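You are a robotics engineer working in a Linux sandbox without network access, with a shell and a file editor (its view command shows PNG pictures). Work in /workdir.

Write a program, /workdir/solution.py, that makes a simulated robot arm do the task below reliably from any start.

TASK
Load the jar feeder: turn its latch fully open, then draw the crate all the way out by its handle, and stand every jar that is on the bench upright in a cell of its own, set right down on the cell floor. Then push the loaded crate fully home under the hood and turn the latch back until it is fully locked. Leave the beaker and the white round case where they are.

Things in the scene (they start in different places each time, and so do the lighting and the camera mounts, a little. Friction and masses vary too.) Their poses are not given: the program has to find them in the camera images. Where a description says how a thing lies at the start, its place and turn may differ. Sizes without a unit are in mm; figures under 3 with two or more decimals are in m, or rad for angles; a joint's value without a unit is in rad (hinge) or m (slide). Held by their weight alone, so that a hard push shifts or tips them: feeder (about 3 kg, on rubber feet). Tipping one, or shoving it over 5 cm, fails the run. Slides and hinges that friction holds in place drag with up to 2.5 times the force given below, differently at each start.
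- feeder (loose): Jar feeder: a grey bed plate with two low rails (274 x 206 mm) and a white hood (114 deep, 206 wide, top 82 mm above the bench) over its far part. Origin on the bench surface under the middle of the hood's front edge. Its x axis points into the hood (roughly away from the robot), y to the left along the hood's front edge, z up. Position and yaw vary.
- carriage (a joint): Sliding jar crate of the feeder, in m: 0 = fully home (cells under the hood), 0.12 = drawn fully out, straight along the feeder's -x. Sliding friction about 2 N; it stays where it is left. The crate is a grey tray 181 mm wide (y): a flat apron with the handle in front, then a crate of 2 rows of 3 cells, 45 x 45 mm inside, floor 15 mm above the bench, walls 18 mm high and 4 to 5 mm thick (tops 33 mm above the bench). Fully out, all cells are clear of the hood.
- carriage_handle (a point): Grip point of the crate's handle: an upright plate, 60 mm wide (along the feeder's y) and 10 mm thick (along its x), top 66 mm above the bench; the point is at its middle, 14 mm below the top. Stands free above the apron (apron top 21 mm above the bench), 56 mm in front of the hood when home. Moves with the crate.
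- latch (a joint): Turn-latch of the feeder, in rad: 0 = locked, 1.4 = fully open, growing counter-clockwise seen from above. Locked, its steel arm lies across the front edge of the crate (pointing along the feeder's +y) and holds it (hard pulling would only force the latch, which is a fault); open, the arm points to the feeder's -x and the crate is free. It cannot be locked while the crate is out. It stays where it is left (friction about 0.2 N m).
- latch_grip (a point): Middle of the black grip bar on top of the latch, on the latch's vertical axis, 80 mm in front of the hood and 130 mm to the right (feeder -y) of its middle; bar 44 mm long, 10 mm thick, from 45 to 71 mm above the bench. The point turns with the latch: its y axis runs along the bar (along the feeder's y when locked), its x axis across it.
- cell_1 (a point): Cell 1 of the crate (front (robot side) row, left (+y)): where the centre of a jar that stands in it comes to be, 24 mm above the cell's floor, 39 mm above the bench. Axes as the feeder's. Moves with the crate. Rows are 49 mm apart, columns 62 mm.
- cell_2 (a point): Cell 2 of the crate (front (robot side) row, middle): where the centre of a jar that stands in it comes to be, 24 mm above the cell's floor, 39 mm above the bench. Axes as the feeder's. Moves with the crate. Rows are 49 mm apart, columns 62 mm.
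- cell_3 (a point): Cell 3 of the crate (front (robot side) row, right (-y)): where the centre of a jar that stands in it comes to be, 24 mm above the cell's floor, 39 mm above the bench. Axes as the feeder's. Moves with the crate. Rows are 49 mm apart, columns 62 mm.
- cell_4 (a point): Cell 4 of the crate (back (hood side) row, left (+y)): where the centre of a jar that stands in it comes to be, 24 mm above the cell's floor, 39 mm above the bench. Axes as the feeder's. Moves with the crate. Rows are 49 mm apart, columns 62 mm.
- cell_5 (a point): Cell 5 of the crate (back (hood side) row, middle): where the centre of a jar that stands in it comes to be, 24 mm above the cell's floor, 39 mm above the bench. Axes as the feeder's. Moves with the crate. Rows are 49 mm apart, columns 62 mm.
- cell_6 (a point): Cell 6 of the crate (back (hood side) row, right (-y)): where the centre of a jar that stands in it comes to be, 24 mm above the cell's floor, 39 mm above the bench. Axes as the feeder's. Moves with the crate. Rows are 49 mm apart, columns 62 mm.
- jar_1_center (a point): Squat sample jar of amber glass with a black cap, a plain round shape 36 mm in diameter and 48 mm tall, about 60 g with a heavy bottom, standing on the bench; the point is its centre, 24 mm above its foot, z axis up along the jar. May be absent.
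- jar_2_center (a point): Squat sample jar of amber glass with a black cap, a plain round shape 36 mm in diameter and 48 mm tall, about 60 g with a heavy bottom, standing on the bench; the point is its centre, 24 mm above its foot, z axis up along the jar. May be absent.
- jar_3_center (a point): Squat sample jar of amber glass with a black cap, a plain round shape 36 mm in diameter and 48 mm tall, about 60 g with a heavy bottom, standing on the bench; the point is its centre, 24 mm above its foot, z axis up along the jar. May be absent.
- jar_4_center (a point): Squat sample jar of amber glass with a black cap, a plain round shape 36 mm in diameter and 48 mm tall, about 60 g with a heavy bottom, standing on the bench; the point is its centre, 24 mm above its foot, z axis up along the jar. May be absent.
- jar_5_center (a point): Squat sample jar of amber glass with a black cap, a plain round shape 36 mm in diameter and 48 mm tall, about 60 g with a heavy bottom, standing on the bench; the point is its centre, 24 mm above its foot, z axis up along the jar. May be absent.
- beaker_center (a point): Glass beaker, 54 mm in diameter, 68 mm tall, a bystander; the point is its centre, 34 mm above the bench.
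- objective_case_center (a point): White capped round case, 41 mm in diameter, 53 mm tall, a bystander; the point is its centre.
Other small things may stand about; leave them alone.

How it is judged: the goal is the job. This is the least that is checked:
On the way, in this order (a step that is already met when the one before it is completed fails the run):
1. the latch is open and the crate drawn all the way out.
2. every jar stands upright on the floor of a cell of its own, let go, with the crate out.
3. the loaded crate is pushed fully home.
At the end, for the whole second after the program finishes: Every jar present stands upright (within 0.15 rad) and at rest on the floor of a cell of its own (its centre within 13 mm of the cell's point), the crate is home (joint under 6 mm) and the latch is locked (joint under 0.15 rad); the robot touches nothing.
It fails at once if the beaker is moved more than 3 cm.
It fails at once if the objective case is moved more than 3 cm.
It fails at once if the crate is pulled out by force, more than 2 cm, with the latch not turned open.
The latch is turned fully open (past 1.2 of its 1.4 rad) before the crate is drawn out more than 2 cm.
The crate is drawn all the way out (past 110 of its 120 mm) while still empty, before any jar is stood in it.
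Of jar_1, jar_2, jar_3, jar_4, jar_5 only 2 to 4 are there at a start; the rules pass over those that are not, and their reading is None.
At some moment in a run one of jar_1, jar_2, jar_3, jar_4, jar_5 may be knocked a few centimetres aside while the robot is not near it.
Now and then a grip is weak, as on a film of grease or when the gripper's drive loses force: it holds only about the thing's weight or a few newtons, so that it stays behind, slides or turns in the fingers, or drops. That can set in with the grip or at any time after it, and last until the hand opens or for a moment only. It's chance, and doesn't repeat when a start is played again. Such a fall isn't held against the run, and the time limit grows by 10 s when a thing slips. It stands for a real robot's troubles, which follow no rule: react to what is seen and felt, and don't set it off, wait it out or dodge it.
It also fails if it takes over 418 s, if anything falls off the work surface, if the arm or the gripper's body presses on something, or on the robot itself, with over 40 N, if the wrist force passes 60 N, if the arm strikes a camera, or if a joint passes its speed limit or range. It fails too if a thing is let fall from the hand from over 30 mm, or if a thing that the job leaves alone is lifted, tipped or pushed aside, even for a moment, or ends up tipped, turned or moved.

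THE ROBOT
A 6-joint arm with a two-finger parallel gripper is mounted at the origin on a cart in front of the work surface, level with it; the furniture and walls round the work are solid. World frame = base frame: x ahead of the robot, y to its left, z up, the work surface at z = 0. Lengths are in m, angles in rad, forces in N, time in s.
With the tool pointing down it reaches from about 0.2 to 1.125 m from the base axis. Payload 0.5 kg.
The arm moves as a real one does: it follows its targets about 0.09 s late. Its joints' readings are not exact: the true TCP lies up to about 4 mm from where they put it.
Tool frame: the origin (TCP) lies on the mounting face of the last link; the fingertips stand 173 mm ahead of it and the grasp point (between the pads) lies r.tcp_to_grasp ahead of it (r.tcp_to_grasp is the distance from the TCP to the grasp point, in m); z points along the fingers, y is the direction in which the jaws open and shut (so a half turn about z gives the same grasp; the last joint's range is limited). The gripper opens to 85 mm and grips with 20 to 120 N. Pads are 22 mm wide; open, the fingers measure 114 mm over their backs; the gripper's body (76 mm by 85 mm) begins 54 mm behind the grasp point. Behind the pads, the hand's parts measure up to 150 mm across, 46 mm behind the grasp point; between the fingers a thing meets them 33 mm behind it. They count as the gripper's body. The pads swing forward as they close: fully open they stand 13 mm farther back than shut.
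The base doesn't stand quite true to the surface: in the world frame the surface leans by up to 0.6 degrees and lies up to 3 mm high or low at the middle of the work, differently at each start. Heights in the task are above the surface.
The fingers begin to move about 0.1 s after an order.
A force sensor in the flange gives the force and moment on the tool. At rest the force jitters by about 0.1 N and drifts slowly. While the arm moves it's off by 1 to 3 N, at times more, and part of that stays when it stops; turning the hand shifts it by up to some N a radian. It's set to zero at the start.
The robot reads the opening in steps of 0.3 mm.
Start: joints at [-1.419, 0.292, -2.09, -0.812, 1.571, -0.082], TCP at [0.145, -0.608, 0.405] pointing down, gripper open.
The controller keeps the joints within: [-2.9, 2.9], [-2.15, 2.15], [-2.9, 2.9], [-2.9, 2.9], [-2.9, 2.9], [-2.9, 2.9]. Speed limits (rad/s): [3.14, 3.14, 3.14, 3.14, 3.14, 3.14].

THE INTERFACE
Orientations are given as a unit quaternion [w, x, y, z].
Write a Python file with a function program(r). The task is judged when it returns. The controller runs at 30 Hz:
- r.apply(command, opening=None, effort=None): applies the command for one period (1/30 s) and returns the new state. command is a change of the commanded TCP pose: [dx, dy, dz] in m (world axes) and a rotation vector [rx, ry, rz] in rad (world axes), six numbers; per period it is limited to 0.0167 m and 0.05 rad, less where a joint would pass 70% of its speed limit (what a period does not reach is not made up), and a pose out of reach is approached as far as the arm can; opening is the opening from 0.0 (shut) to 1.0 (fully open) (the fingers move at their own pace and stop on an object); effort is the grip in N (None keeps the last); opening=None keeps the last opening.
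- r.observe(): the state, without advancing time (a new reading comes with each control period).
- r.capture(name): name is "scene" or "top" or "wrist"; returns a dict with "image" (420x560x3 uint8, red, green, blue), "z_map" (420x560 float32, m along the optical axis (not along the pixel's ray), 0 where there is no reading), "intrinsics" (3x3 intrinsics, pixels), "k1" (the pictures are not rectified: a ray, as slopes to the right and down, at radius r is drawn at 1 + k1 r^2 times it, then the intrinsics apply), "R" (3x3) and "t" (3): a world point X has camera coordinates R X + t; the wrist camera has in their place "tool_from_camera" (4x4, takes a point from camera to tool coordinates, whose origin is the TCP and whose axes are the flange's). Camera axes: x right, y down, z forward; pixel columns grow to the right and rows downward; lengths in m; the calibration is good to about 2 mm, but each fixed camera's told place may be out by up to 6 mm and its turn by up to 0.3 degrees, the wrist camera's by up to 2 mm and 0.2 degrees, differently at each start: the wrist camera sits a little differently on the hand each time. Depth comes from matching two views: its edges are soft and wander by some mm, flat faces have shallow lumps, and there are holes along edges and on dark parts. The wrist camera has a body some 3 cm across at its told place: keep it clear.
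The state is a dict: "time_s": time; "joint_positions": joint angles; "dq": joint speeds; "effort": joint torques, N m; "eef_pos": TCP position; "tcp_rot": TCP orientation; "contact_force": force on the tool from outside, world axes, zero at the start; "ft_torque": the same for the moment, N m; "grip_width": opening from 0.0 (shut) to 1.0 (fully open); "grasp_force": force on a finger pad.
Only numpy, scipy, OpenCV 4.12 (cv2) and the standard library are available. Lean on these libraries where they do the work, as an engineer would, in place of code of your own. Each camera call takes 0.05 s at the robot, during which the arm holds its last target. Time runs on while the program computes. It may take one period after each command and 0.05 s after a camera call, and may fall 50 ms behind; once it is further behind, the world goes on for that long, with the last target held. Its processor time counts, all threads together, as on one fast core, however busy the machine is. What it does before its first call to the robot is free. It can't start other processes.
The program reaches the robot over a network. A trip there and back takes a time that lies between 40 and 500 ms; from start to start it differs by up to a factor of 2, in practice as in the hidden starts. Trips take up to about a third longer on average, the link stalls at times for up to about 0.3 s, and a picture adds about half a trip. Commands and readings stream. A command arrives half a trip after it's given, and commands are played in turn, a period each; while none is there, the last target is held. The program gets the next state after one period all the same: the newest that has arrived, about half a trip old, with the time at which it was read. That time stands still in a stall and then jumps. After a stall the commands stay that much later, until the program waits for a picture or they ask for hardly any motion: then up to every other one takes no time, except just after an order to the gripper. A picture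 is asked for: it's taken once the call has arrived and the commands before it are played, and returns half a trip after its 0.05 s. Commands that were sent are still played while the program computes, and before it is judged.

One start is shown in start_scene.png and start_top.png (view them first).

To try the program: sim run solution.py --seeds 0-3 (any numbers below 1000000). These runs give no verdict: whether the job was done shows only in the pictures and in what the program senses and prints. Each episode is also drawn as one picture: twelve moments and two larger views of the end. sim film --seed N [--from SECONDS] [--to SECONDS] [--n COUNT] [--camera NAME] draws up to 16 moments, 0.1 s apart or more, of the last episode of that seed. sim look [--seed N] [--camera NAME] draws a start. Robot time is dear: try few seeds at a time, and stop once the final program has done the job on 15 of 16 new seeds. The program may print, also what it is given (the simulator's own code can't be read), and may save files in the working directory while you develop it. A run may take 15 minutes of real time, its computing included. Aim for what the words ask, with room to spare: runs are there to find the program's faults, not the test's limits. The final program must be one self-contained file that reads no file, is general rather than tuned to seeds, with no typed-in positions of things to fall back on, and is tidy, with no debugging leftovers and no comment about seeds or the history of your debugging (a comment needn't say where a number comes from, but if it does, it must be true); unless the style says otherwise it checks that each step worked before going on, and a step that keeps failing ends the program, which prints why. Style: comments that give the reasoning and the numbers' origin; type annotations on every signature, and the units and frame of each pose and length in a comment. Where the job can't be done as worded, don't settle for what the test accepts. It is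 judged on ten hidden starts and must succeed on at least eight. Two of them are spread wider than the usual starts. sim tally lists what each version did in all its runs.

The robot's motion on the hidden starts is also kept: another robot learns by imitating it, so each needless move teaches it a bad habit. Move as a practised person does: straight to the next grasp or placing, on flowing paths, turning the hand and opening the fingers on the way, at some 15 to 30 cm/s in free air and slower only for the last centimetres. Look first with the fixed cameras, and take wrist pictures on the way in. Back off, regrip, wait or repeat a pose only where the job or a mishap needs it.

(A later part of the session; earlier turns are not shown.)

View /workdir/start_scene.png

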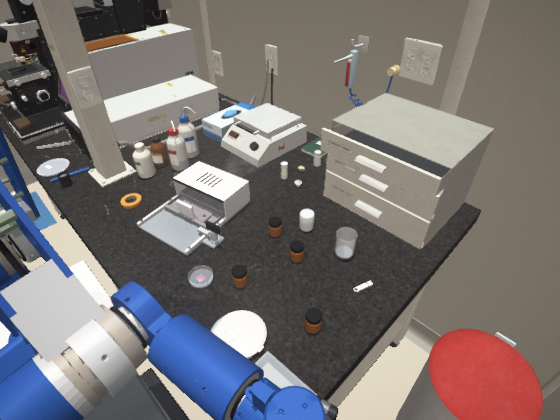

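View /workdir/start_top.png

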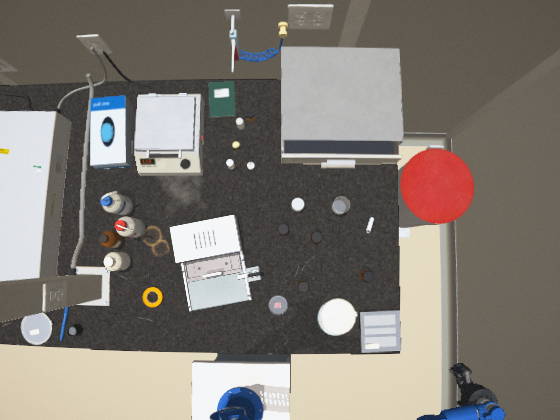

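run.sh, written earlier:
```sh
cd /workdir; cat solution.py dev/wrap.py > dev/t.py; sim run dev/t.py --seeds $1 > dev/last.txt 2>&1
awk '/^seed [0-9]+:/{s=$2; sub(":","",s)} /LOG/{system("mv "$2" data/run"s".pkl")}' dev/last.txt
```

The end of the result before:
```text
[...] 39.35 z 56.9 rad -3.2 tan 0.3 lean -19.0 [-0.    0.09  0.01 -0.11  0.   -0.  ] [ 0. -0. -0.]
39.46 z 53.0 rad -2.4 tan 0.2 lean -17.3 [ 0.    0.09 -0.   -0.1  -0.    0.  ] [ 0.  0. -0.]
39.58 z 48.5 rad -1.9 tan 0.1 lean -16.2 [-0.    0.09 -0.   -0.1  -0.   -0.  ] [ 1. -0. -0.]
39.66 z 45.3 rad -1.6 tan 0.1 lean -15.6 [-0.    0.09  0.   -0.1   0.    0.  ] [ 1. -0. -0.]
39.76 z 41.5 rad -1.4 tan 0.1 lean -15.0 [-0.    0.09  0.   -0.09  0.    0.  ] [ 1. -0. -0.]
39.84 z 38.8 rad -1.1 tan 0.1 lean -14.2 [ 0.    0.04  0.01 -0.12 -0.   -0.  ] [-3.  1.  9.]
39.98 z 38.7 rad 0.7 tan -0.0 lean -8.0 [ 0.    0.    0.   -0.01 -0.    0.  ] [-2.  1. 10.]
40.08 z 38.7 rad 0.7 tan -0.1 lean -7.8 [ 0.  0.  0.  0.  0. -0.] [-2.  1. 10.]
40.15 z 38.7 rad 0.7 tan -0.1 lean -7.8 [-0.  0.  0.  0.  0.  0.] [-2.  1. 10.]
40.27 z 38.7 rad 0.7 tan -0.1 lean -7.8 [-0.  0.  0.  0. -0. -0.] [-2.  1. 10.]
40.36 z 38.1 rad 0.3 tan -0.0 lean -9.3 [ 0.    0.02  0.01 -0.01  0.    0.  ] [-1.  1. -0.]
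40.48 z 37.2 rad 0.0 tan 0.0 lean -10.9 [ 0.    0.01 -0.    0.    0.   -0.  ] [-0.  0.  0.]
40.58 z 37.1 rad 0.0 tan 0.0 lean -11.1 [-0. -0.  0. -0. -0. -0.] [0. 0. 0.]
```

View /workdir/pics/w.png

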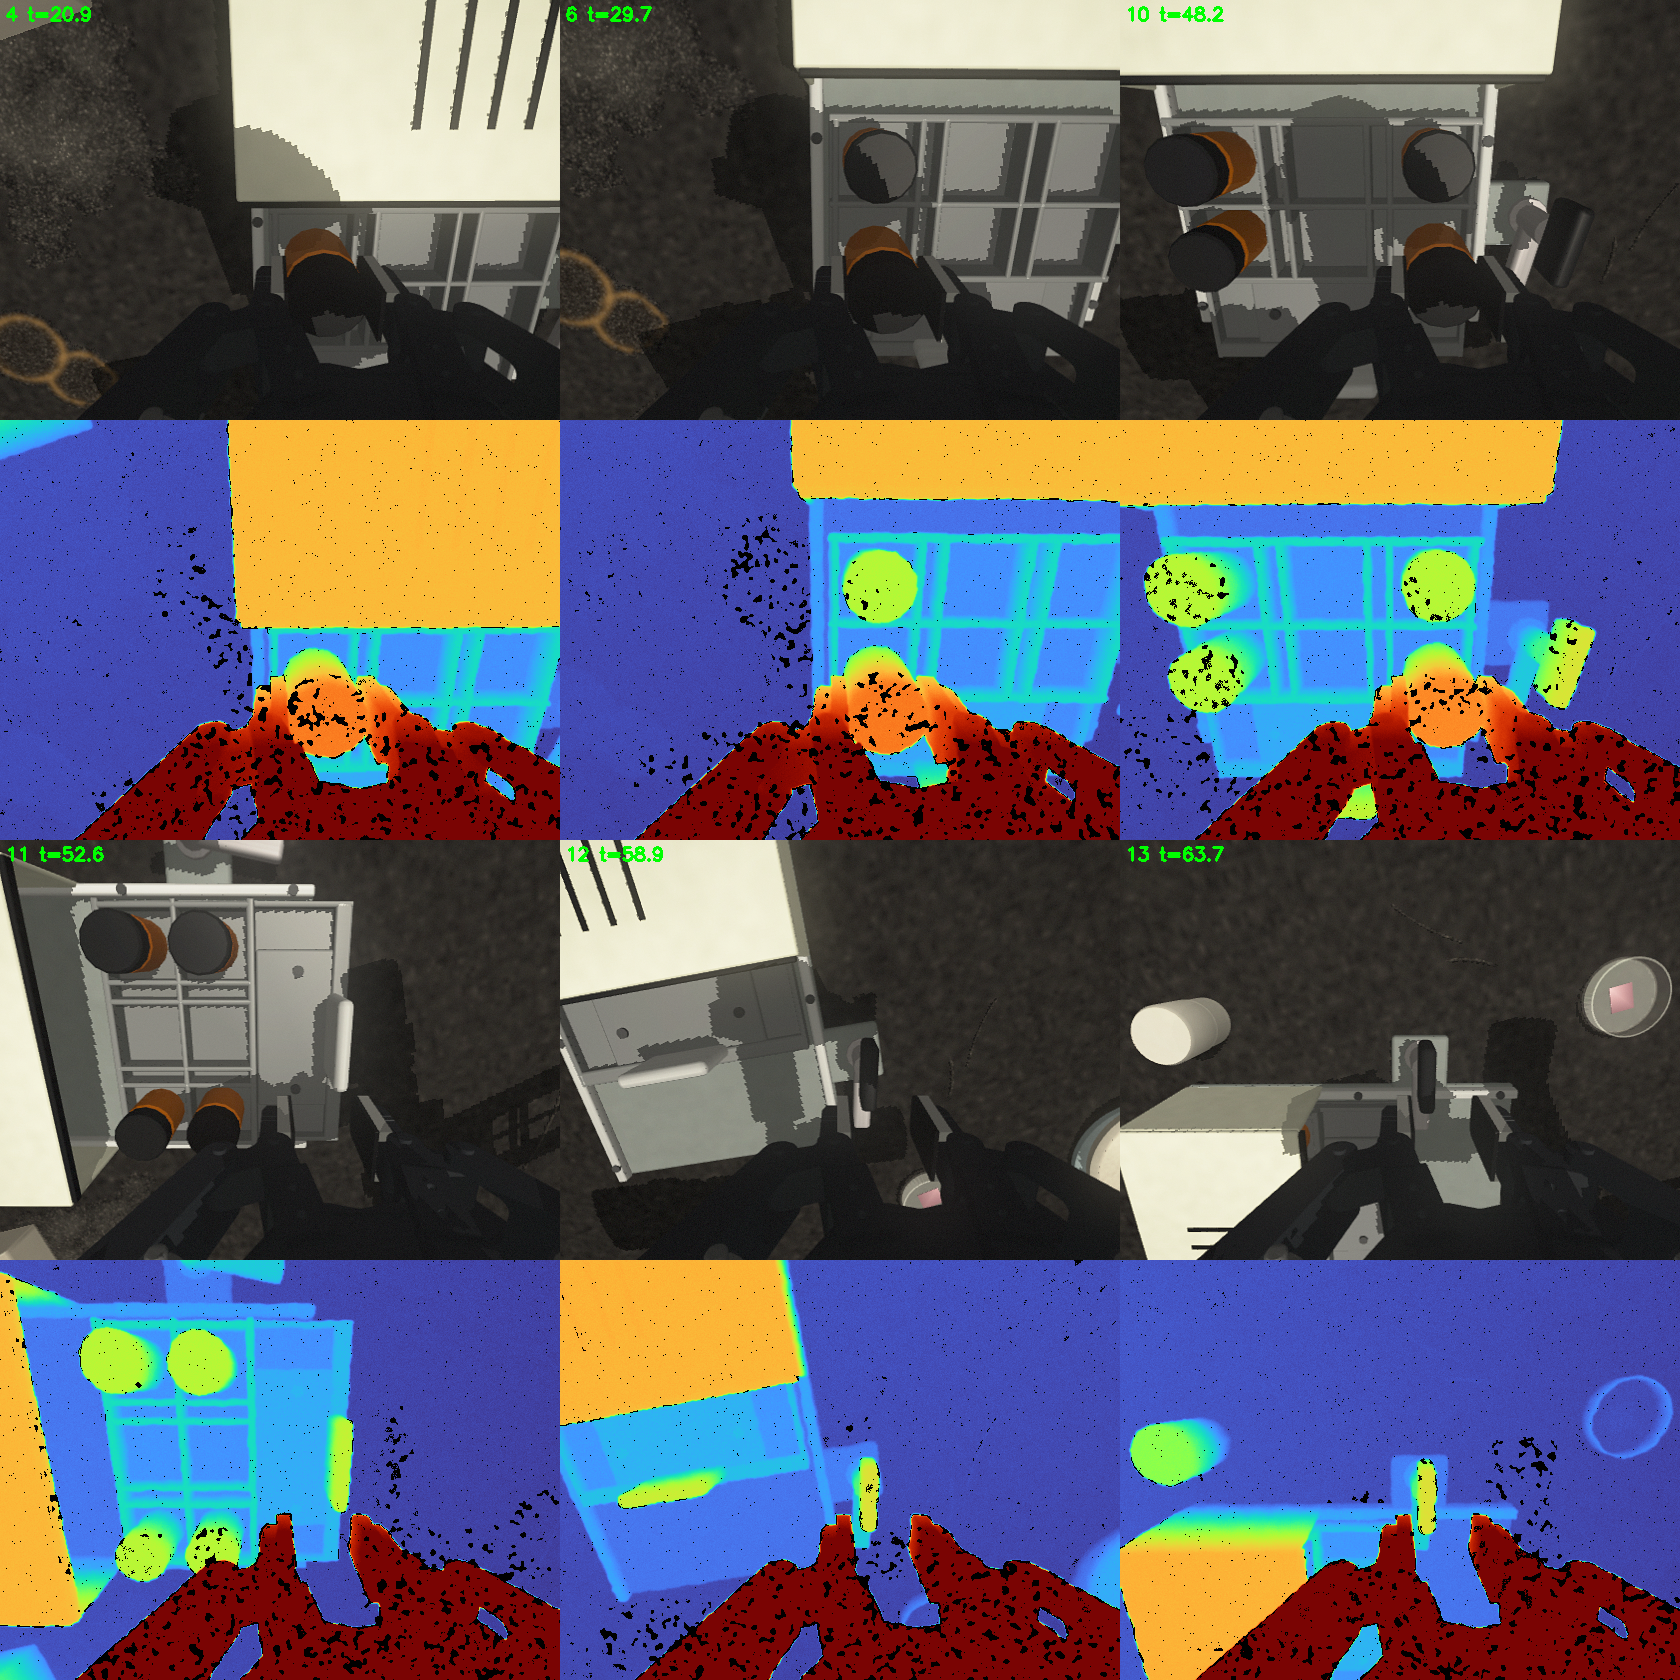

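```bash
cd /workdir; cat > dev/bias.py <<'E'
import sys,pickle; sys.path.insert(0,'.')
import solution as S
from solution import *
S.DEBUG=False
np.set_printoptions(suppress=True,linewidth=200)
class Fake:
    def __init__(s,d): s.d=d; s.k=1
    def observe(s): return s.d['pics'][s.k][2]
    def apply(s,*a): return s.observe()
    def capture(s,n): return s.d['pics'][s.k][1]
def views(f):
    d=pickle.load(open(f,'rb')); r=Fake(d); arm=Arm(r); V={}
    for k,p in enumerate(d['pics']):
        if p[0]=='wrist': r.k=k; V[k]=arm.look()
    return V
if __name__=='__main__':
  orig=View.overhead
  for f,F in (('data/run13.pkl',[.620,.1515,.257]),('data/run14.pkl',[.620,-.0205,-.289])):
    V=views(f); F=np.array(F)
    for sink in (0,.002,.003):
        View.overhead=lambda s,p,fr,h,l: orig(s,p,fr,h,l-sink)
        print(f,sink)
        for k in (1,2,4,6,8,10,11,12,13):
            v=V[k]; out=[]; sl=.12 if 3<k<12 else 0
            H=compose(v.match(HOOD,compose(F,HOOD_X,0),.012),-HOOD_X,0); out.append(('hood',(local(F,H)*1e3).round(1).tolist()))
            for P,g,t in ((WALLS,(CRATE_X-sl,0),(0,)),(HANDLE,(HANDLE_X-sl,0),(0,)),(BAR,LATCH_XY,np.arange(-.2,1.61,.06))):
                if P is WALLS and not sl or P is not WALLS and 3<k<11: continue
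                try: m=v.match(P,compose(H,*g),.008,t); out.append((P.name,(local(compose(H,*g),m)*1e3).round(1).tolist(),round(float(m[2]-F[2]),3)))
                except Failure: pass
            print('  ',k,*out)
E
python3 dev/bias.py
```

```text
data/run13.pkl 0
   1 ('hood', [3.0, -1.3]) ('latch', [-1.9, 0.0], 0.019)
   2 ('hood', [1.9, 2.0]) ('handle', [-1.4, -2.5], 0.0) ('latch', [-0.9, -0.1], 1.414)
   4 ('hood', [0.4, 0.6]) ('crate', [-0.5, 1.4], 0.0)
   6 ('hood', [-1.5, 1.0]) ('crate', [0.5, 1.2], 0.0)
   8 ('hood', [0.7, 0.6]) ('crate', [-0.2, -0.3], 0.0)
   10 ('hood', [0.2, 0.3]) ('crate', [0.4, -0.1], 0.0)
   11 ('hood', [-2.9, -0.1]) ('crate', [1.1, 0.2], 0.0) ('handle', [4.8, -0.6], 0.0)
   12 ('hood', [-1.0, -0.6]) ('handle', [0.2, -1.1], 0.0) ('latch', [0.8, 0.2], 1.409)
   13 ('hood', [2.5, -1.4]) ('latch', [-1.7, -0.6], 0.041)
data/run13.pkl 0.002
   1 ('hood', [4.8, -0.2]) ('latch', [-4.1, -0.4], 0.017)
   2 ('hood', [3.3, 2.3]) ('handle', [-3.1, -1.8], 0.0) ('latch', [-2.7, -0.8], 1.417)
   4 ('hood', [-0.0, 0.7]) ('crate', [-1.0, 0.1], 0.0)
   6 ('hood', [-1.2, 1.4]) ('crate', [-0.2, -0.1], 0.0)
   8 ('hood', [0.3, -0.4]) ('crate', [-0.7, 1.2], 0.0)
   10 ('hood', [0.4, -0.6]) ('crate', [-0.1, 1.2], 0.0)
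   11 ('hood', [-1.5, 1.3]) ('crate', [0.1, -0.8], 0.0) ('handle', [2.8, -1.4], 0.0)
   12 ('hood', [-0.9, -0.4]) ('handle', [-0.3, -0.2], 0.0) ('latch', [0.0, -0.1], 1.393)
   13 ('hood', [4.4, -0.3]) ('latch', [-3.9, -1.0], 0.037)
data/run13.pkl 0.003
   1 ('hood', [5.7, 0.3]) ('latch', [-5.1, -0.5], 0.011)
   2 ('hood', [4.1, 2.5]) ('handle', [-4.0, -1.2], 0.0) ('latch', [-3.8, -1.0], 1.41)
   4 ('hood', [-0.4, 0.9]) ('crate', [-1.1, -0.5], 0.0)
   6 ('hood', [-1.0, 1.7]) ('crate', [-0.5, -0.8], 0.0)
   8 ('hood', [0.1, -0.7]) ('crate', [-0.8, 1.7], 0.0)
   10 ('hood', [0.4, -1.0]) ('crate', [-0.4, 1.7], 0.0)
   11 ('hood', [-0.7, 2.1]) ('crate', [-0.4, -1.5], 0.0) ('handle', [1.9, -1.9], 0.0)
   12 ('hood', [-0.9, -0.3]) ('handle', [-0.6, 0.5], 0.0) ('latch', [-0.4, -0.2], 1.39)
   13 ('hood', [5.4, 0.3]) ('latch', [-5.0, -1.1], 0.036)
data/run14.pkl 0
   1 ('hood', [1.9, -1.7]) ('latch', [-0.1, -0.3], 0.047)
   2 ('hood', [0.9, 1.6]) ('handle', [-0.6, -2.3], 0.0) ('latch', [-0.0, 0.3], 1.386)
   4 ('hood', [0.7, -0.3]) ('crate', [-1.6, 1.5], 0.0)
   6 ('hood', [-0.4, -0.1]) ('crate', [-0.3, 1.2], 0.0)
   8 ('hood', [1.1, 0.3]) ('crate', [-1.3, -0.8], 0.0)
   10 ('hood', [0.0, 1.0]) ('crate', [-0.6, -0.9], 0.0)
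   11 ('hood', [-2.8, -1.5]) ('crate', [0.9, 0.7], 0.0) ('handle', [4.2, -0.3], 0.0)
   12 ('hood', [-0.3, -0.2]) ('handle', [0.3, -1.7], 0.0) ('latch', [1.2, -0.0], 1.418)
   13 ('hood', [2.4, -1.9]) ('latch', [-0.6, 0.3], 0.041)
data/run14.pkl 0.002
   1 ('hood', [3.7, -0.7]) ('latch', [-2.0, -0.6], 0.045)
   2 ('hood', [2.2, 1.9]) ('handle', [-2.1, -1.6], 0.0) ('latch', [-1.7, -0.4], 1.382)
   4 ('hood', [0.3, -0.1]) ('crate', [-2.1, 0.2], 0.0)
   6 ('hood', [0.1, 0.0]) ('crate', [-1.1, 0.2], 0.0)
   8 ('hood', [0.6, -0.7]) ('crate', [-1.5, 0.6], 0.0)
   10 ('hood', [0.3, 0.1]) ('crate', [-1.3, 0.4], 0.0)
   11 ('hood', [-1.3, 0.3]) ('crate', [-0.1, -0.8], 0.0) ('handle', [2.3, -1.5], 0.0)
   12 ('hood', [-0.3, 0.0]) ('handle', [-0.2, -0.7], 0.0) ('latch', [0.3, -0.4], 1.415)
   13 ('hood', [4.2, -0.7]) ('latch', [-2.6, 0.1], 0.04)
data/run14.pkl 0.003
   1 ('hood', [4.6, -0.0]) ('latch', [-3.0, -1.0], 0.044)
   2 ('hood', [2.8, 2.0]) ('handle', [-2.9, -1.2], 0.0) ('latch', [-2.7, -0.7], 1.385)
   4 ('hood', [-0.0, 0.2]) ('crate', [-2.2, -0.5], 0.0)
   6 ('hood', [0.2, 0.2]) ('crate', [-1.5, -0.4], 0.0)
   8 ('hood', [0.4, -1.0]) ('crate', [-1.7, 1.1], 0.0)
   10 ('hood', [0.3, -0.6]) ('crate', [-1.5, 1.2], 0.0)
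   11 ('hood', [-0.5, 1.0]) ('crate', [-0.6, -1.4], 0.0) ('handle', [1.3, -2.0], 0.0)
   12 ('hood', [-0.3, 0.1]) ('handle', [-0.5, -0.2], 0.0) ('latch', [-0.1, -0.5], 1.415)
   13 ('hood', [5.2, -0.1]) ('latch', [-3.7, -0.2], 0.039)
```

```bash
cd /workdir; cat > dev/ed.py <<'E'
class Ed:
    def __init__(s): s.s=open('/workdir/solution.py').read()
    def rep(s,a,b,n=1):
        assert s.s.count(a)==n,(a,s.s.count(a)); s.s=s.s.replace(a,b)
    def between(s,a,b,new):
        i=s.s.index(a); j=s.s.index(b,i); s.s=s.s[:i]+new+s.s[j:]
    def save(s): open('/workdir/solution.py','w').write(s.s)
E
python3 - <<'E'
import sys; sys.path.insert(0,'dev'); from ed import Ed
e=Ed()
e.rep("HOOD_X = 0.054  # middle of the hood's top; measured, the top overhangs the origin by 3 mm","HOOD_X = 0.056  # middle of the hood's top, which was measured to run from x = -3 to 115 mm")
e.rep('plate("hood", 0.082, 0.057, 0.103)','plate("hood", 0.082, 0.059, 0.103)')
e.rep("CRATE_X = 0.054  # middle of the six cells with the crate home; measured, 110 mm behind the handle","CRATE_X = 0.052  # middle of the six cells with the crate home; measured, 108 mm behind the handle")
e.rep('''        seen = (np.dstack([xy, self.bench(xy) + level]) - self.origin) @ self.rotation
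''','''        # 2 mm under the level: a face's edge is seen where its side has sunk about that far.
        seen = (np.dstack([xy, self.bench(xy) + level - 0.002]) - self.origin) @ self.rotation
''')
e.rep('''        pitch, rest = upright_pitch(held), JAR_LENGTH / 2
        if abs(pitch) > 1.0:''','''        pitch, rest = upright_pitch(held), JAR_LENGTH / 2
        if abs(pitch) < 0.03:  # under 1 mm at the foot, and the jar rights itself when let go
            pitch = 0.0
        elif abs(pitch) > 1.0:''')
e.rep("(at_z(goal, goal[2] - 0.001), SLOW)],","(at_z(goal, goal[2] - 0.0005), SLOW)],")
e.rep("then go 1 mm past the floor","then go 0.5 mm past the floor")
e.rep("OVERTRAVEL = 0.005  # the arm was measured to give about 3 mm to the crate's drag","OVERTRAVEL = 0.006  # past an end stop: the arm was measured to give 3 mm to the crate's drag alone")
e.rep("HANDLE_GRIP = 30.0","HANDLE_GRIP = 25.0  # five times the crate's worst drag")
e.rep('''            self.arm.move([(np.r_[grasp[:3], self.feeder[2] + angle - np.pi / 2, 0.0], SLOW)], 0.4)
''','''            # 0.02 rad past the stop makes up for the give in the pads.
            yaw = self.feeder[2] + angle - np.pi / 2 + (0.02 if angle > 0 else -0.02)
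            self.arm.move([(np.r_[grasp[:3], yaw, 0.0], SLOW)], 0.4)
''')
e.save()
E
python3 dev/bias.py | head -10; bash dev/run.sh 6-9; cat dev/last.txt | grep -v "look t="
```

```text
data/run13.pkl 0
   1 ('hood', [1.0, -0.2]) ('latch', [-0.3, -0.5], 0.006)
   2 ('hood', [0.5, 2.4]) ('handle', [-0.3, -1.8], 0.0) ('latch', [-0.0, -0.8], 1.415)
   4 ('hood', [-0.0, 0.7]) ('crate', [0.9, 0.2], 0.0)
   6 ('hood', [-1.2, 1.4]) ('crate', [1.8, -0.1], 0.0)
   8 ('hood', [0.3, -0.4]) ('crate', [1.3, 1.2], 0.0)
   10 ('hood', [0.4, -0.6]) ('crate', [1.9, 1.2], 0.0)
   11 ('hood', [-1.5, 1.3]) ('crate', [2.1, -0.8], 0.0) ('handle', [2.8, -1.4], 0.0)
   12 ('hood', [-0.9, -0.4]) ('handle', [-0.3, -0.2], 0.0) ('latch', [0.0, -0.1], 1.392)
   13 ('hood', [0.8, -0.2]) ('latch', [-0.2, -1.0], 0.038)
seed 6: ran (67.63 s, 0.46 s of it while the program computed)
  peaks (forces smoothed over 0.04 s; joint_speed as a share of its limit): {'wrist_N': 30.04, 'joint_speed': 0.51}
  printed:
    4 jars to load
      hood [1.4 1.9] 0.0
      hood [-0.3  1.1] -0.0044
      latch 1.407853126525879 [-0.07956707 -0.13024876]
      slide -0.00020120574533941116 -0.0014212886393070244 [ 0.5954791   0.09344944 -0.27034591]
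      slid to 0.12013079970913176 [ 8.41497143 -3.61994941 13.04151787] 0.009475409836065573
      jar Jar(centre=array([ 0.54819367, -0.15121461,  0.02840351]), axis=array([0., 0., 1.])) moved [-1. -6. -1.] grasp [ 0.548 -0.151  0.028 -0.27   0.   ] 0.06888574912171849
      held [-2.1 -0.  -2. ] [ 0.008  0.001 -1.   ] 0.00031014348729080377
      hood [-0.7 -1.1] 0.0
      crate [-0.4  0.4] 0.0041
      set down [ 1.   0.6  0.3  0.8 -3.8] -0.5000000000000004 9.486698024472636 22.51758098602295
      jar Jar(centre=array([ 0.65186034, -0.29221461,  0.02786295]), axis=array([0., 0., 1.])) moved [-4. -3. -1.] grasp [ 0.652 -0.292  0.028  0.184  0.   ] 0.015565656670612969
      held [-1.2 -0.2 -1.5] [ 0.005  0.004 -1.   ] 0.0003138331957613337
      hood [0.3 0.2] 0.0
      crate [0.3 0.5] -0.0009
       cell 4 offset [0.1 4.2]
      set down [ 2.   0.5  0.4  0.3 -4.6] -0.5000000000000004 10.957370090409224 23.033512830734253
      jar Jar(centre=array([ 0.468527  , -0.33754794,  0.02946763]), axis=array([0., 0., 1.])) moved [-6.  -3.  -0.6] grasp [ 0.469 -0.338  0.029 -0.267  0.   ] 0.023059550746391218
      held [-1.1 -0.3 -0.8] [ 0.005  0.007 -1.   ] 0.00031843302490139336
      hood [ 0.7 -1.7] 0.0
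      crate [-0.1  0.9] -0.0025
      set down [ 1.2  0.   0.3 -0.  -4.5] -0.5000000000000004 11.132805355973268 22.48803198337555
      jar Jar(centre=array([ 0.49519367, -0.41788128,  0.02915536]), axis=array([0., 0., 1.])) moved [-6.  -6.  -0.8] grasp [ 0.495 -0.418  0.029 -0.27   0.   ] 0.10455118278291053
      held [-1.  -0.2 -0.8] [ 0.005  0.    -1.   ] 0.00032232400921990666
      hood [-0.2 -0.4] 0.0
      crate [0.  0.5] 0.0034
       cell 1 offset [2.3 0.9]
       cell 4 offset [0.1 4.1]
       cell 6 offset [ 1.3 -0.1]
      set down [ 0.3  0.1  1.4  0.4 -0.7] -0.7647058823529382 7.530233886425683 22.461288571357727
      hood [-1.1  1.1] 0.0
      crate [ 1.1 -0.3] -0.002
       cell 3 offset [2.4 0.5]
       cell 4 offset [-0.2  4.3]
       cell 6 offset [1.  0.1]
      slide 0.11830404132604605 -0.000837577581405651 [ 0.59467326  0.09396529 -0.26823905]
      slid to -0.0010336102969271121 [-11.11809237   4.09281924  22.45386779] 0.009196721311475411
      hood [ 0.7 -0.7] 0.0
      slide 0.000158930480480185 -0.0007860286682844171 [ 0.59515182  0.09306756 -0.26823905]
      hood [ 0.4 -0.3] 0.0
      latch 0.02372590065002439 [-0.07899558 -0.13084594]
    done: the jars are loaded, the crate is home and the latch is locked
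    LOG data/r_138420.pkl
seed 7: ran (62.35 s, 0.47 s of it while the program computed)
  peaks (forces smoothed over 0.04 s; joint_speed as a share of its limit): {'wrist_N': 41.31, 'joint_speed': 0.51}
  printed:
    3 jars to load
      hood [-1.8 -3.2] 0.0
      hood [1.3 3.3] -0.0206
      latch 1.3952633666992187 [-0.07906082 -0.12988042]
      slide -0.0005355498790741223 -0.001762202203273769 [0.52834737 0.07973256 0.15177796]
      slid to 0.12063074147771635 [  8.94009034   0.11481743 -10.69094101] 0.009475409836065573
      jar Jar(centre=array([ 0.51173803, -0.22479106,  0.02567942]), axis=array([0., 0., 1.])) moved [3.  0.  0.8] grasp [ 0.512 -0.225  0.026  0.152  0.   ] 0.0343813720397
      held [-2.1 -0.2 -0.1] [-0.016  0.009 -1.   ] 0.00030535567378759364
      hood [-0.7 -0.7] 0.0
      crate [1.1 0.7] -0.001
      set down [ 2.6  0.2  0.5 -0.1 -6.6] -0.4999999999999935 12.216283419886532 22.66746550798416
      jar Jar(centre=array([ 0.64473803, -0.28079106,  0.02615392]), axis=array([0., 0., 1.])) moved [0.  0.  0.6] grasp [ 0.645 -0.281  0.026  0.151  0.   ] 0.014749300804683951
    a jar slipped from the fingers
      jar Jar(centre=array([ 0.64245821, -0.28035695,  0.02610539]), axis=array([0., 0., 1.])) moved [ 0.  -1.   2.1] grasp [ 0.642 -0.28   0.026  0.151  0.   ] 0.017157318392882356
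    a jar slipped from the fingers
      jar Jar(centre=array([ 0.64008024, -0.28050666,  0.02618898]), axis=array([0., 0., 1.])) moved [ 0.  -1.   2.2] grasp [ 0.64  -0.281  0.026  0.151  0.   ] 0.019544229911419977
      held [-0.8 -0.2  0.2] [-0.011  0.017 -1.   ] 0.0003305636525409439
      hood [ 0.2 -0.8] 0.0
      crate [-0.3  0.5] 0.0033
      set down [ 1.8 -0.3  0.8  0.2 -6.1] -0.5000000000000004 13.503582358501918 22.943567633628845
      jar Jar(centre=array([ 0.54707136, -0.32379106,  0.02528376]), axis=array([0., 0., 1.])) moved [ 1. -3.  1.] grasp [ 0.547 -0.324  0.025  0.154  0.   ] 0.06790561404273486
      held [-0.6 -0.3  0. ] [-0.013  0.01  -1.   ] 0.00031008841366631304
      hood [-0.6 -1.4] 0.0
      crate [0.1 1.2] -0.0007
       cell 1 offset [-4.4 -5.4]
       cell 6 offset [ 1.7 -0.2]
      set down [ 2.3 -0.1  1.4  0.5 -9.1] -0.5000000000000004 19.832974044078735 23.637658059597015
      hood [-0.2  0.2] 0.0
      crate [1.  0.2] 0.0004
       cell 3 offset [ 1.9 -0.2]
       cell 6 offset [ 1.6 -0. ]
      slide 0.11822490404546263 -0.001907573044300081 [0.52707698 0.07961372 0.15391099]
      slid to -0.0007530051113620456 [-13.70279737   5.40672976  25.48716032] 0.009196721311475411
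      hood [ 0.1 -1.8] 0.0
      slide -1.3955353759198541e-05 -0.00030099111795425603 [0.52746231 0.07788932 0.15391099]
      hood [ 0.6 -0.5] 0.0
      latch 0.028254499435424796 [-0.07915855 -0.12994117]
    done: the jars are loaded, the crate is home and the latch is locked
    LOG data/r_128481.pkl
seed 8: ran (47.86 s, 0.34 s of it while the program computed)
  peaks (forces smoothed over 0.04 s; joint_speed as a share of its limit): {'wrist_N': 47.9, 'joint_speed': 0.53}
  printed:
    2 jars to load
      hood [ 3.9 -1.8] 0.0
      hood [-1.   1.3] -0.0078
      latch 1.3965241622924804 [-0.08004539 -0.12982019]
      slide -0.00024164684116843166 -0.0005945750176906726 [ 0.50801977  0.12439366 -0.00961507]
      slid to 0.12032222072057808 [  9.03132736   5.13303493 -10.54584686] 0.009475409836065573
      jar Jar(centre=array([ 0.52858314, -0.20976192,  0.02539586]), axis=array([0., 0., 1.])) moved [-4.   0.  -0.5] grasp [ 0.529 -0.21   0.025 -0.01   0.   ] 0.025919129493276623
      held [-1.8  0.1 -0.5] [-0.004  0.006 -1.   ] 0.0003349150372243294
      hood [ 0.7 -0.7] 0.0
      crate [-0.   0.6] 0.0006
      set down [ 1.8 -0.5  0.2 -0.6 -5.1] -0.4999999999999935 10.74744960296606 22.75553584098816
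      jar Jar(centre=array([ 0.47091647, -0.25076192,  0.02541653]), axis=array([0., 0., 1.])) moved [-3.  -1.  -0.7] grasp [ 0.471 -0.251  0.025 -0.009  0.   ] 0.09024749332363792
      held [-0.9  0.1 -0.5] [-0.001 -0.002 -1.   ] 0.00031142630327177234
      hood [-0.5 -0.4] 0.0
      crate [0.3 0.7] 0.0023
       cell 6 offset [2.7 4.3]
      set down [ 1.7 -0.3  0.9 -0.4 -7.7] -0.5000000000000004 20.577585340025305 23.544961810112
      hood [-1.  -0.2] 0.0
      crate [ 0.8 -0.3] -0.0039
       cell 3 offset [2.  0.5]
       cell 6 offset [2.5 4.4]
      slide 0.118557322204113 -0.0002768552005290867 [ 0.5072601   0.12396231 -0.01065276]
      slid to -0.0006443245721371726 [-15.21589856   2.97420898  36.92417756] 0.009196721311475411
      hood [0.5 0.4] 0.0
      slide 0.00020603792369365548 -0.0010836454778909656 [ 0.50772242  0.12432584 -0.01065276]
      hood [ 1.5 -0.7] 0.0
      latch 0.03338758945465086 [-0.07954868 -0.13112813]
    done: the jars are loaded, the crate is home and the latch is locked
    LOG data/r_106738.pkl
seed 9: ran (56.68 s, 0.31 s of it while the program computed)
  peaks (forces smoothed over 0.04 s; joint_speed as a share of its limit): {'wrist_N': 40.2, 'joint_speed': 0.48}
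  printed:
    3 jars to load
      hood [-6.8 -0.1] 0.0
      hood [0.7 2.6] -0.0109
      latch 1.417183494567871 [-0.07963443 -0.13018662]
      slide 0.00026802054047581764 -0.0014146055877208917 [0.500791   0.16444682 0.55202315]
      slid to 0.12106343564728636 [ 9.48963421  7.05471356 -5.00687346] 0.009196721311475411
      jar Jar(centre=array([ 0.43697817, -0.12740972,  0.02600348]), axis=array([0., 0., 1.])) moved [ 2.  -1.   1.4] grasp [ 0.437 -0.127  0.026  0.552  0.   ] 0.0410318286021653
      held [-2.8 -0.   0.5] [ 0.001  0.004 -1.   ] 0.0003118763463904259
      hood [-0.5  0.5] 0.0
      crate [ 1.2 -0.1] 0.0009
      set down [ 1.9  0.8  0.3  0.8 -4.8] -0.5000000000000004 9.48734870011289 22.44925081729889
      jar Jar(centre=array([ 0.64197817, -0.15674305,  0.02476758]), axis=array([0., 0., 1.])) moved [-1.  -1.   1.2] grasp [ 0.642 -0.157  0.025  0.553  0.   ] 0.03429898187046679
      held [-1.4 -0.1 -0. ] [-0.003 -0.003 -1.   ] 0.00031325100124392907
      hood [-0.1 -2.3] 0.0
      crate [-0.5  0.8] -0.0024
      set down [ 1.8  1.   1.2  1.6 -6.7] -0.4999999999999935 13.815407857339586 23.14848393201828
      jar Jar(centre=array([ 0.46897817, -0.32940972,  0.0261601 ]), axis=array([0., 0., 1.])) moved [ 2.  -3.   1.1] grasp [ 0.469 -0.329  0.026  0.55   0.   ] 0.05539680794080718
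      held [-1.6 -0.  -0.2] [-0.004  0.006 -1.   ] 0.00032231674042030103
      hood [ 0.1 -0.5] 0.0
      crate [0.2 0.8] 0.0043
       cell 1 offset [3.1 0.8]
       cell 6 offset [ 2.2 -0. ]
      set down [ 2.7  0.2  0.9  0.4 -6.2] -0.5000000000000004 13.402851340168208 22.97472596168518
      hood [-0.4 -1.9] 0.0
      crate [0.4 0.3] -0.0062
       cell 3 offset [ 3.6 -0.3]
       cell 6 offset [2.  0.5]
      slide 0.11881521816551682 -0.0005902411639690462 [0.50135516 0.16186297 0.54855453]
      slid to 5.292033459507184e-05 [-13.49658621   1.91644325  24.49415608] 0.009196721311475411
      hood [-0.1 -0. ] 0.0
      slide 0.00026124981045719947 -0.0011030209213495343 [0.50128968 0.16177986 0.54855453]
      hood [0.7 0.7] 0.0
      latch 0.036363840103149414 [-0.07948989 -0.13101489]
    done: the jars are loaded, the crate is home and the latch is locked
    LOG data/r_103651.pkl
seed 6 drawn, picture: /workdir/pics/film_25_6.png
seed 7 drawn, picture: /workdir/pics/film_25_7.png
seed 8 drawn, picture: /workdir/pics/film_25_8.png
seed 9 drawn, picture: /workdir/pics/film_25_9.png
4 run
```

```bash
cd /workdir; grep -n "look t=" dev/last.txt | awk '{printf "%s ",$3} END{print ""}'; cat > dev/rel.py <<'E'
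import sys,pickle,numpy as np
from scipy.spatial.transform import Rotation as Ro
np.set_printoptions(suppress=True,linewidth=200)
d=pickle.load(open(sys.argv[1],'rb')); L=d['log']; n=int(sys.argv[2])
ev=[i for i in range(1,len(L)) if L[i-1][0]['grasp_force']>10 and L[i][0]['grasp_force']<=10]
i=ev[n]; a,b,k=map(int,sys.argv[3:6]); e=None
for s,c,op in L[i-a:i+b:k]:
    R=Ro.from_quat(s['tcp_rot'],scalar_first=True); p=s['eef_pos']+R.apply([0,0,.173])
    print('%.2f'%s['time_s'],(p*1e3).round(1),'F',s['contact_force'].round(1),'w %.1f/%.0f g %.1f'%(s['grip_width']*85,op*85,s['grasp_force']))
E
python3 dev/rel.py data/run6.pkl 2 24 32 2; echo; python3 dev/rel.py data/run7.pkl 2 24 32 2; echo; python3 dev/rel.py data/run8.pkl 2 24 10 2;echo; python3 dev/rel.py data/run8.pkl 4 50 8 2; python3 dev/show.py data/run7.pkl 4 8 10 11
```

View /workdir/pics/w.png

```text
t=4.0 t=9.8 t=16.2 t=20.9 t=25.7 t=30.8 t=35.9 t=40.9 t=45.8 t=51.1 t=55.5 t=61.3 t=66.1 t=3.8 t=9.6 t=16.0 t=20.7 t=25.5 t=28.9 t=32.4 t=36.9 t=41.1 t=45.9 t=50.2 t=56.0 t=60.8 t=4.1 t=10.1 t=16.8 t=21.6 t=25.9 t=30.8 t=35.3 t=41.4 t=46.3 t=4.1 t=10.0 t=16.4 t=21.1 t=25.8 t=30.3 t=35.0 t=40.0 t=44.4 t=50.4 t=55.2 
21.98 [570.5 164.4  54.3] F [-3.2  0.3 -0.7] w 35.1/0 g 21.7
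22.05 [570.5 164.4  51.3] F [-3.4 -0.3 -0.4] w 35.1/0 g 21.7
22.11 [570.4 164.4  49.3] F [-3.8 -0.1 -0.7] w 35.1/0 g 21.7
22.15 [570.5 164.4  47.9] F [-3.4 -1.2  0.2] w 35.1/0 g 21.7
22.23 [570.5 164.4  45. ] F [-3.9 -0.1 -0. ] w 35.1/0 g 21.7
22.32 [571.3 164.6  43.3] F [-5.6 -0.3  9.1] w 35.1/0 g 22.5
22.35 [571.4 164.6  43.3] F [-6.4 -0.8 10.1] w 35.1/0 g 22.6
22.46 [571.6 164.6  43.3] F [-5.3 -0.6  8.4] w 35.1/48 g 22.5
22.50 [571.6 164.6  43.3] F [-5.4 -0.8  8.1] w 35.1/48 g 22.5
22.58 [571.6 164.6  43.3] F [-5.4 -0.8  8.1] w 35.1/48 g 22.5
22.65 [571.6 164.6  43.3] F [-5.1 -0.7  8.2] w 35.1/48 g 22.5
22.69 [571.6 164.6  43.3] F [-5.1 -0.6  8.2] w 35.1/48 g 22.5
22.74 [571.6 164.6  43.2] F [-2.9  0.3  0.8] w 36.5/48 g 0.0
22.84 [571.1 164.5  42.2] F [-3.3  0.3  0.5] w 47.7/48 g 0.0
22.91 [571.  164.5  41.9] F [-3.5 -0.2  0.4] w 47.9/48 g 0.0
22.98 [571.  164.5  41.9] F [-3.3 -0.1  0.8] w 47.9/48 g 0.0
23.03 [570.8 164.5  41.7] F [-3.3 -0.6  0.9] w 47.9/48 g 0.0
23.12 [569.8 164.3  41.1] F [-3.5  0.1  0.3] w 47.9/48 g 0.0
23.18 [568.6 164.   41.7] F [-3.3 -0.7 -0.8] w 47.9/48 g 0.0
23.23 [568.1 163.9  44.9] F [-2.6 -0.7 -0.8] w 47.9/48 g 0.0
23.32 [567.6 163.4  55.8] F [-2.6  0.3 -0.5] w 47.9/48 g 0.0
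23.38 [567.1 163.   64.9] F [-3.9  0.2 -0.1] w 47.9/48 g 0.0
23.45 [566.2 162.1  75.5] F [-3.9  0.  -0.6] w 47.9/48 g 0.0
23.50 [566.2 160.6  83.3] F [-4.3  0.9 -0.5] w 47.9/48 g 0.0
23.56 [567.1 157.3  91.8] F [-2.7  0.5  0.8] w 47.9/48 g 0.0
23.63 [569.3 149.4 100.6] F [-2.7  0.1  0.5] w 47.9/48 g 0.0
23.72 [572.7 135.2 106.7] F [-5.1  0.4  0.5] w 47.9/48 g 0.0
23.78 [575.6 120.3 108.8] F [-4.1  0.8  1. ] w 47.9/48 g 0.0

21.70 [429.5 127.   55.6] F [-2.5 -0.1  0.1] w 35.1/0 g 21.5
21.77 [429.9 127.   53. ] F [-1.9  0.5 -0.7] w 35.1/0 g 21.5
21.83 [430.2 127.1  50.5] F [-2.6  0.6  0. ] w 35.1/0 g 21.5
21.92 [430.4 127.1  47.4] F [-2.3  1.  -0.5] w 35.1/0 g 21.5
21.98 [430.6 127.1  45.1] F [-2.   1.2 -0.8] w 35.1/0 g 21.5
22.02 [430.7 127.1  43.7] F [-2.7  1.  -0.2] w 35.1/0 g 21.5
22.02 [430.7 127.1  43.7] F [-2.7  1.  -0.2] w 35.1/0 g 21.5
22.17 [432.1 127.4  43. ] F [-4.5  0.1 12.2] w 35.1/0 g 22.7
22.23 [432.1 127.4  43. ] F [-5.1  0.1 11.6] w 35.1/48 g 22.7
22.30 [432.1 127.4  43. ] F [-5.   0.3 11.7] w 35.1/48 g 22.7
22.36 [432.1 127.4  43. ] F [-4.6  0.2 11.4] w 35.1/48 g 22.7
22.44 [432.1 127.4  43. ] F [-4.6 -0.2 11.9] w 35.1/48 g 22.7
22.50 [432.  127.4  42.8] F [-2.5  0.6 -0.3] w 37.3/48 g 0.0
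22.57 [431.7 127.3  42.3] F [-2.8  0.9  0.2] w 47.4/48 g 0.0
22.64 [431.6 127.3  42.1] F [-2.5  1.2  0.1] w 47.9/48 g 0.0
22.71 [431.5 127.3  42. ] F [-2.1  1.2  0.1] w 47.9/48 g 0.0
22.77 [430.8 127.2  41.5] F [-1.8  1.2  0.1] w 47.9/48 g 0.0
22.84 [429.6 126.9  40.9] F [-1.8  1.   0.1] w 47.9/48 g 0.0
22.91 [428.6 126.8  42.8] F [-2.5  1.6 -0.5] w 47.9/48 g 0.0
22.98 [427.9 126.7  49.1] F [-2.9  0.1 -1. ] w 47.9/48 g 0.0
23.05 [427.  126.5  57. ] F [-3.1  0.7 -1.4] w 47.9/48 g 0.0
23.06 [426.8 126.5  58.1] F [-2.9  0.8 -1.2] w 47.9/48 g 0.0
23.16 [425.7 125.8  72.8] F [-3.2  1.2 -0.2] w 47.9/48 g 0.0
23.24 [427.3 123.3  85.4] F [-2.9  2.   1. ] w 47.9/48 g 0.0
23.32 [430.6 117.9  94.7] F [-3.3  1.7 -1.4] w 47.9/48 g 0.0
23.38 [434.6 111.   99.9] F [-3.   2.3  0. ] w 47.9/48 g 0.0
23.44 [440.6 100.1 103.7] F [-2.9  1.5 -0.2] w 47.9/48 g 0.0
23.52 [448.8  84.7 105.5] F [-1.8  1.4 -0.6] w 47.9/48 g 0.0

22.61 [466.   62.3  51.7] F [5.1 0.4 0. ] w 35.1/0 g 21.8
22.68 [466.2  62.3  48.8] F [ 4.6  0.9 -0.5] w 35.1/0 g 21.8
22.75 [466.5  62.3  46.3] F [ 4.9 -0.  -0.3] w 35.1/0 g 21.8
22.82 [466.7  62.2  43.8] F [ 4.8 -0.3 -0.2] w 35.1/0 g 21.8
22.91 [466.7  62.2  40.6] F [ 4.6  0.8 -0. ] w 35.1/0 g 21.8
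22.97 [467.5  62.2  40.1] F [3.3 0.6 9.7] w 35.1/0 g 22.7
23.03 [467.9  62.4  40.1] F [ 3.1 -0.2 10. ] w 35.1/0 g 22.8
23.10 [467.9  62.4  40.1] F [ 3.3 -0.1  9.3] w 35.1/48 g 22.7
23.12 [467.9  62.4  40.1] F [3.3 0.1 9.3] w 35.1/48 g 22.7
23.17 [467.9  62.4  40.1] F [3.3 0.1 8.9] w 35.1/48 g 22.7
23.28 [467.9  62.4  40.1] F [ 3.6 -0.1  8.9] w 35.1/48 g 22.7
23.38 [467.9  62.4  40.1] F [ 3.1 -0.1  8.8] w 35.1/48 g 22.7
23.43 [467.7  62.4  39.9] F [ 4.2  0.8 -0.1] w 38.5/48 g 0.0
23.50 [467.5  62.4  39.6] F [4.9 0.7 0.5] w 47.4/48 g 0.0
23.56 [467.5  62.4  39.4] F [4.7 0.7 0.5] w 47.9/48 g 0.0
23.60 [467.5  62.4  39.3] F [ 5.1  0.7 -0. ] w 47.9/48 g 0.0
23.63 [467.5  62.4  39.3] F [ 4.6  0.1 -0.1] w 47.9/48 g 0.0

37.33 [332.6 125.5  47.5] F [-3.7  3.7  8.3] w 9.2/0 g 29.1
37.38 [332.9 125.5  47.3] F [-7.8  5.  29. ] w 9.2/0 g 31.9
37.45 [337.2 125.4  47.2] F [-7.1  4.7 37.5] w 9.2/0 g 33.1
37.51 [344.  125.4  47.2] F [-8.1  3.2 39.7] w 9.2/0 g 33.4
37.60 [357.5 125.3  47.2] F [-7.5  2.3 39.1] w 9.2/0 g 33.3
37.67 [367.9 125.3  47.2] F [-7.3  2.4 38.3] w 9.2/0 g 33.3
37.73 [378.4 125.2  47.2] F [-6.6  1.8 37.1] w 9.2/0 g 33.3
37.80 [388.7 125.1  47.2] F [-7.2  1.  37.5] w 9.2/0 g 33.3
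37.87 [399.  125.1  47.2] F [-6.4  1.2 37.5] w 9.2/0 g 33.3
37.93 [409.3 125.   47.3] F [-7.2  1.7 36.2] w 9.2/0 g 33.3
37.99 [418.2 124.9  47.3] F [-6.1  2.4 36.9] w 9.2/0 g 33.3
38.07 [428.9 124.9  47.3] F [-6.1  2.  35.5] w 9.2/0 g 33.0
38.13 [436.6 124.8  47.3] F [-4.6  1.  31.2] w 9.2/0 g 32.5
38.17 [440.3 124.8  47.3] F [-4.7  1.7 27.3] w 9.2/0 g 32.2
38.25 [444.8 124.7  47.4] F [-5.9  2.7 25.9] w 9.2/0 g 31.8
38.32 [447.4 124.7  47.4] F [-6.   2.5 24.6] w 9.2/0 g 31.6
38.38 [449.6 124.7  47.4] F [-5.6  2.7 24.2] w 9.2/0 g 31.4
38.46 [451.9 124.7  47.4] F [-6.3  2.6 22. ] w 9.2/0 g 31.2
38.52 [451.9 124.7  47.3] F [-15.2   3.   36.9] w 9.2/0 g 33.2
38.58 [451.9 124.7  47.3] F [-16.7   2.4  40.8] w 9.2/30 g 33.8
38.67 [451.9 124.7  47.2] F [-18.1   2.3  44.1] w 9.2/30 g 34.2
38.73 [451.9 124.7  47.2] F [-17.8   2.4  44.4] w 9.2/30 g 34.2
38.80 [451.9 124.7  47.2] F [-18.2   2.3  44.5] w 9.2/30 g 34.2
38.83 [451.9 124.7  47.2] F [-18.2   2.5  44.5] w 9.2/30 g 34.2
38.89 [451.9 124.7  47.2] F [-18.    2.2  44.2] w 9.2/30 g 34.3
38.98 [451.5 123.9  45.9] F [-0.9 -0.1 -0.5] w 13.9/30 g 0.0
39.05 [452.8 123.7  45.8] F [-1.1  1.2  0.8] w 23.7/30 g 0.0
39.12 [454.1 123.6  46.1] F [-0.7  0.9 -0.1] w 29.8/30 g 0.0
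39.18 [455.  123.5  46.2] F [-0.7  1.2 -0.2] w 30.1/30 g 0.0
```

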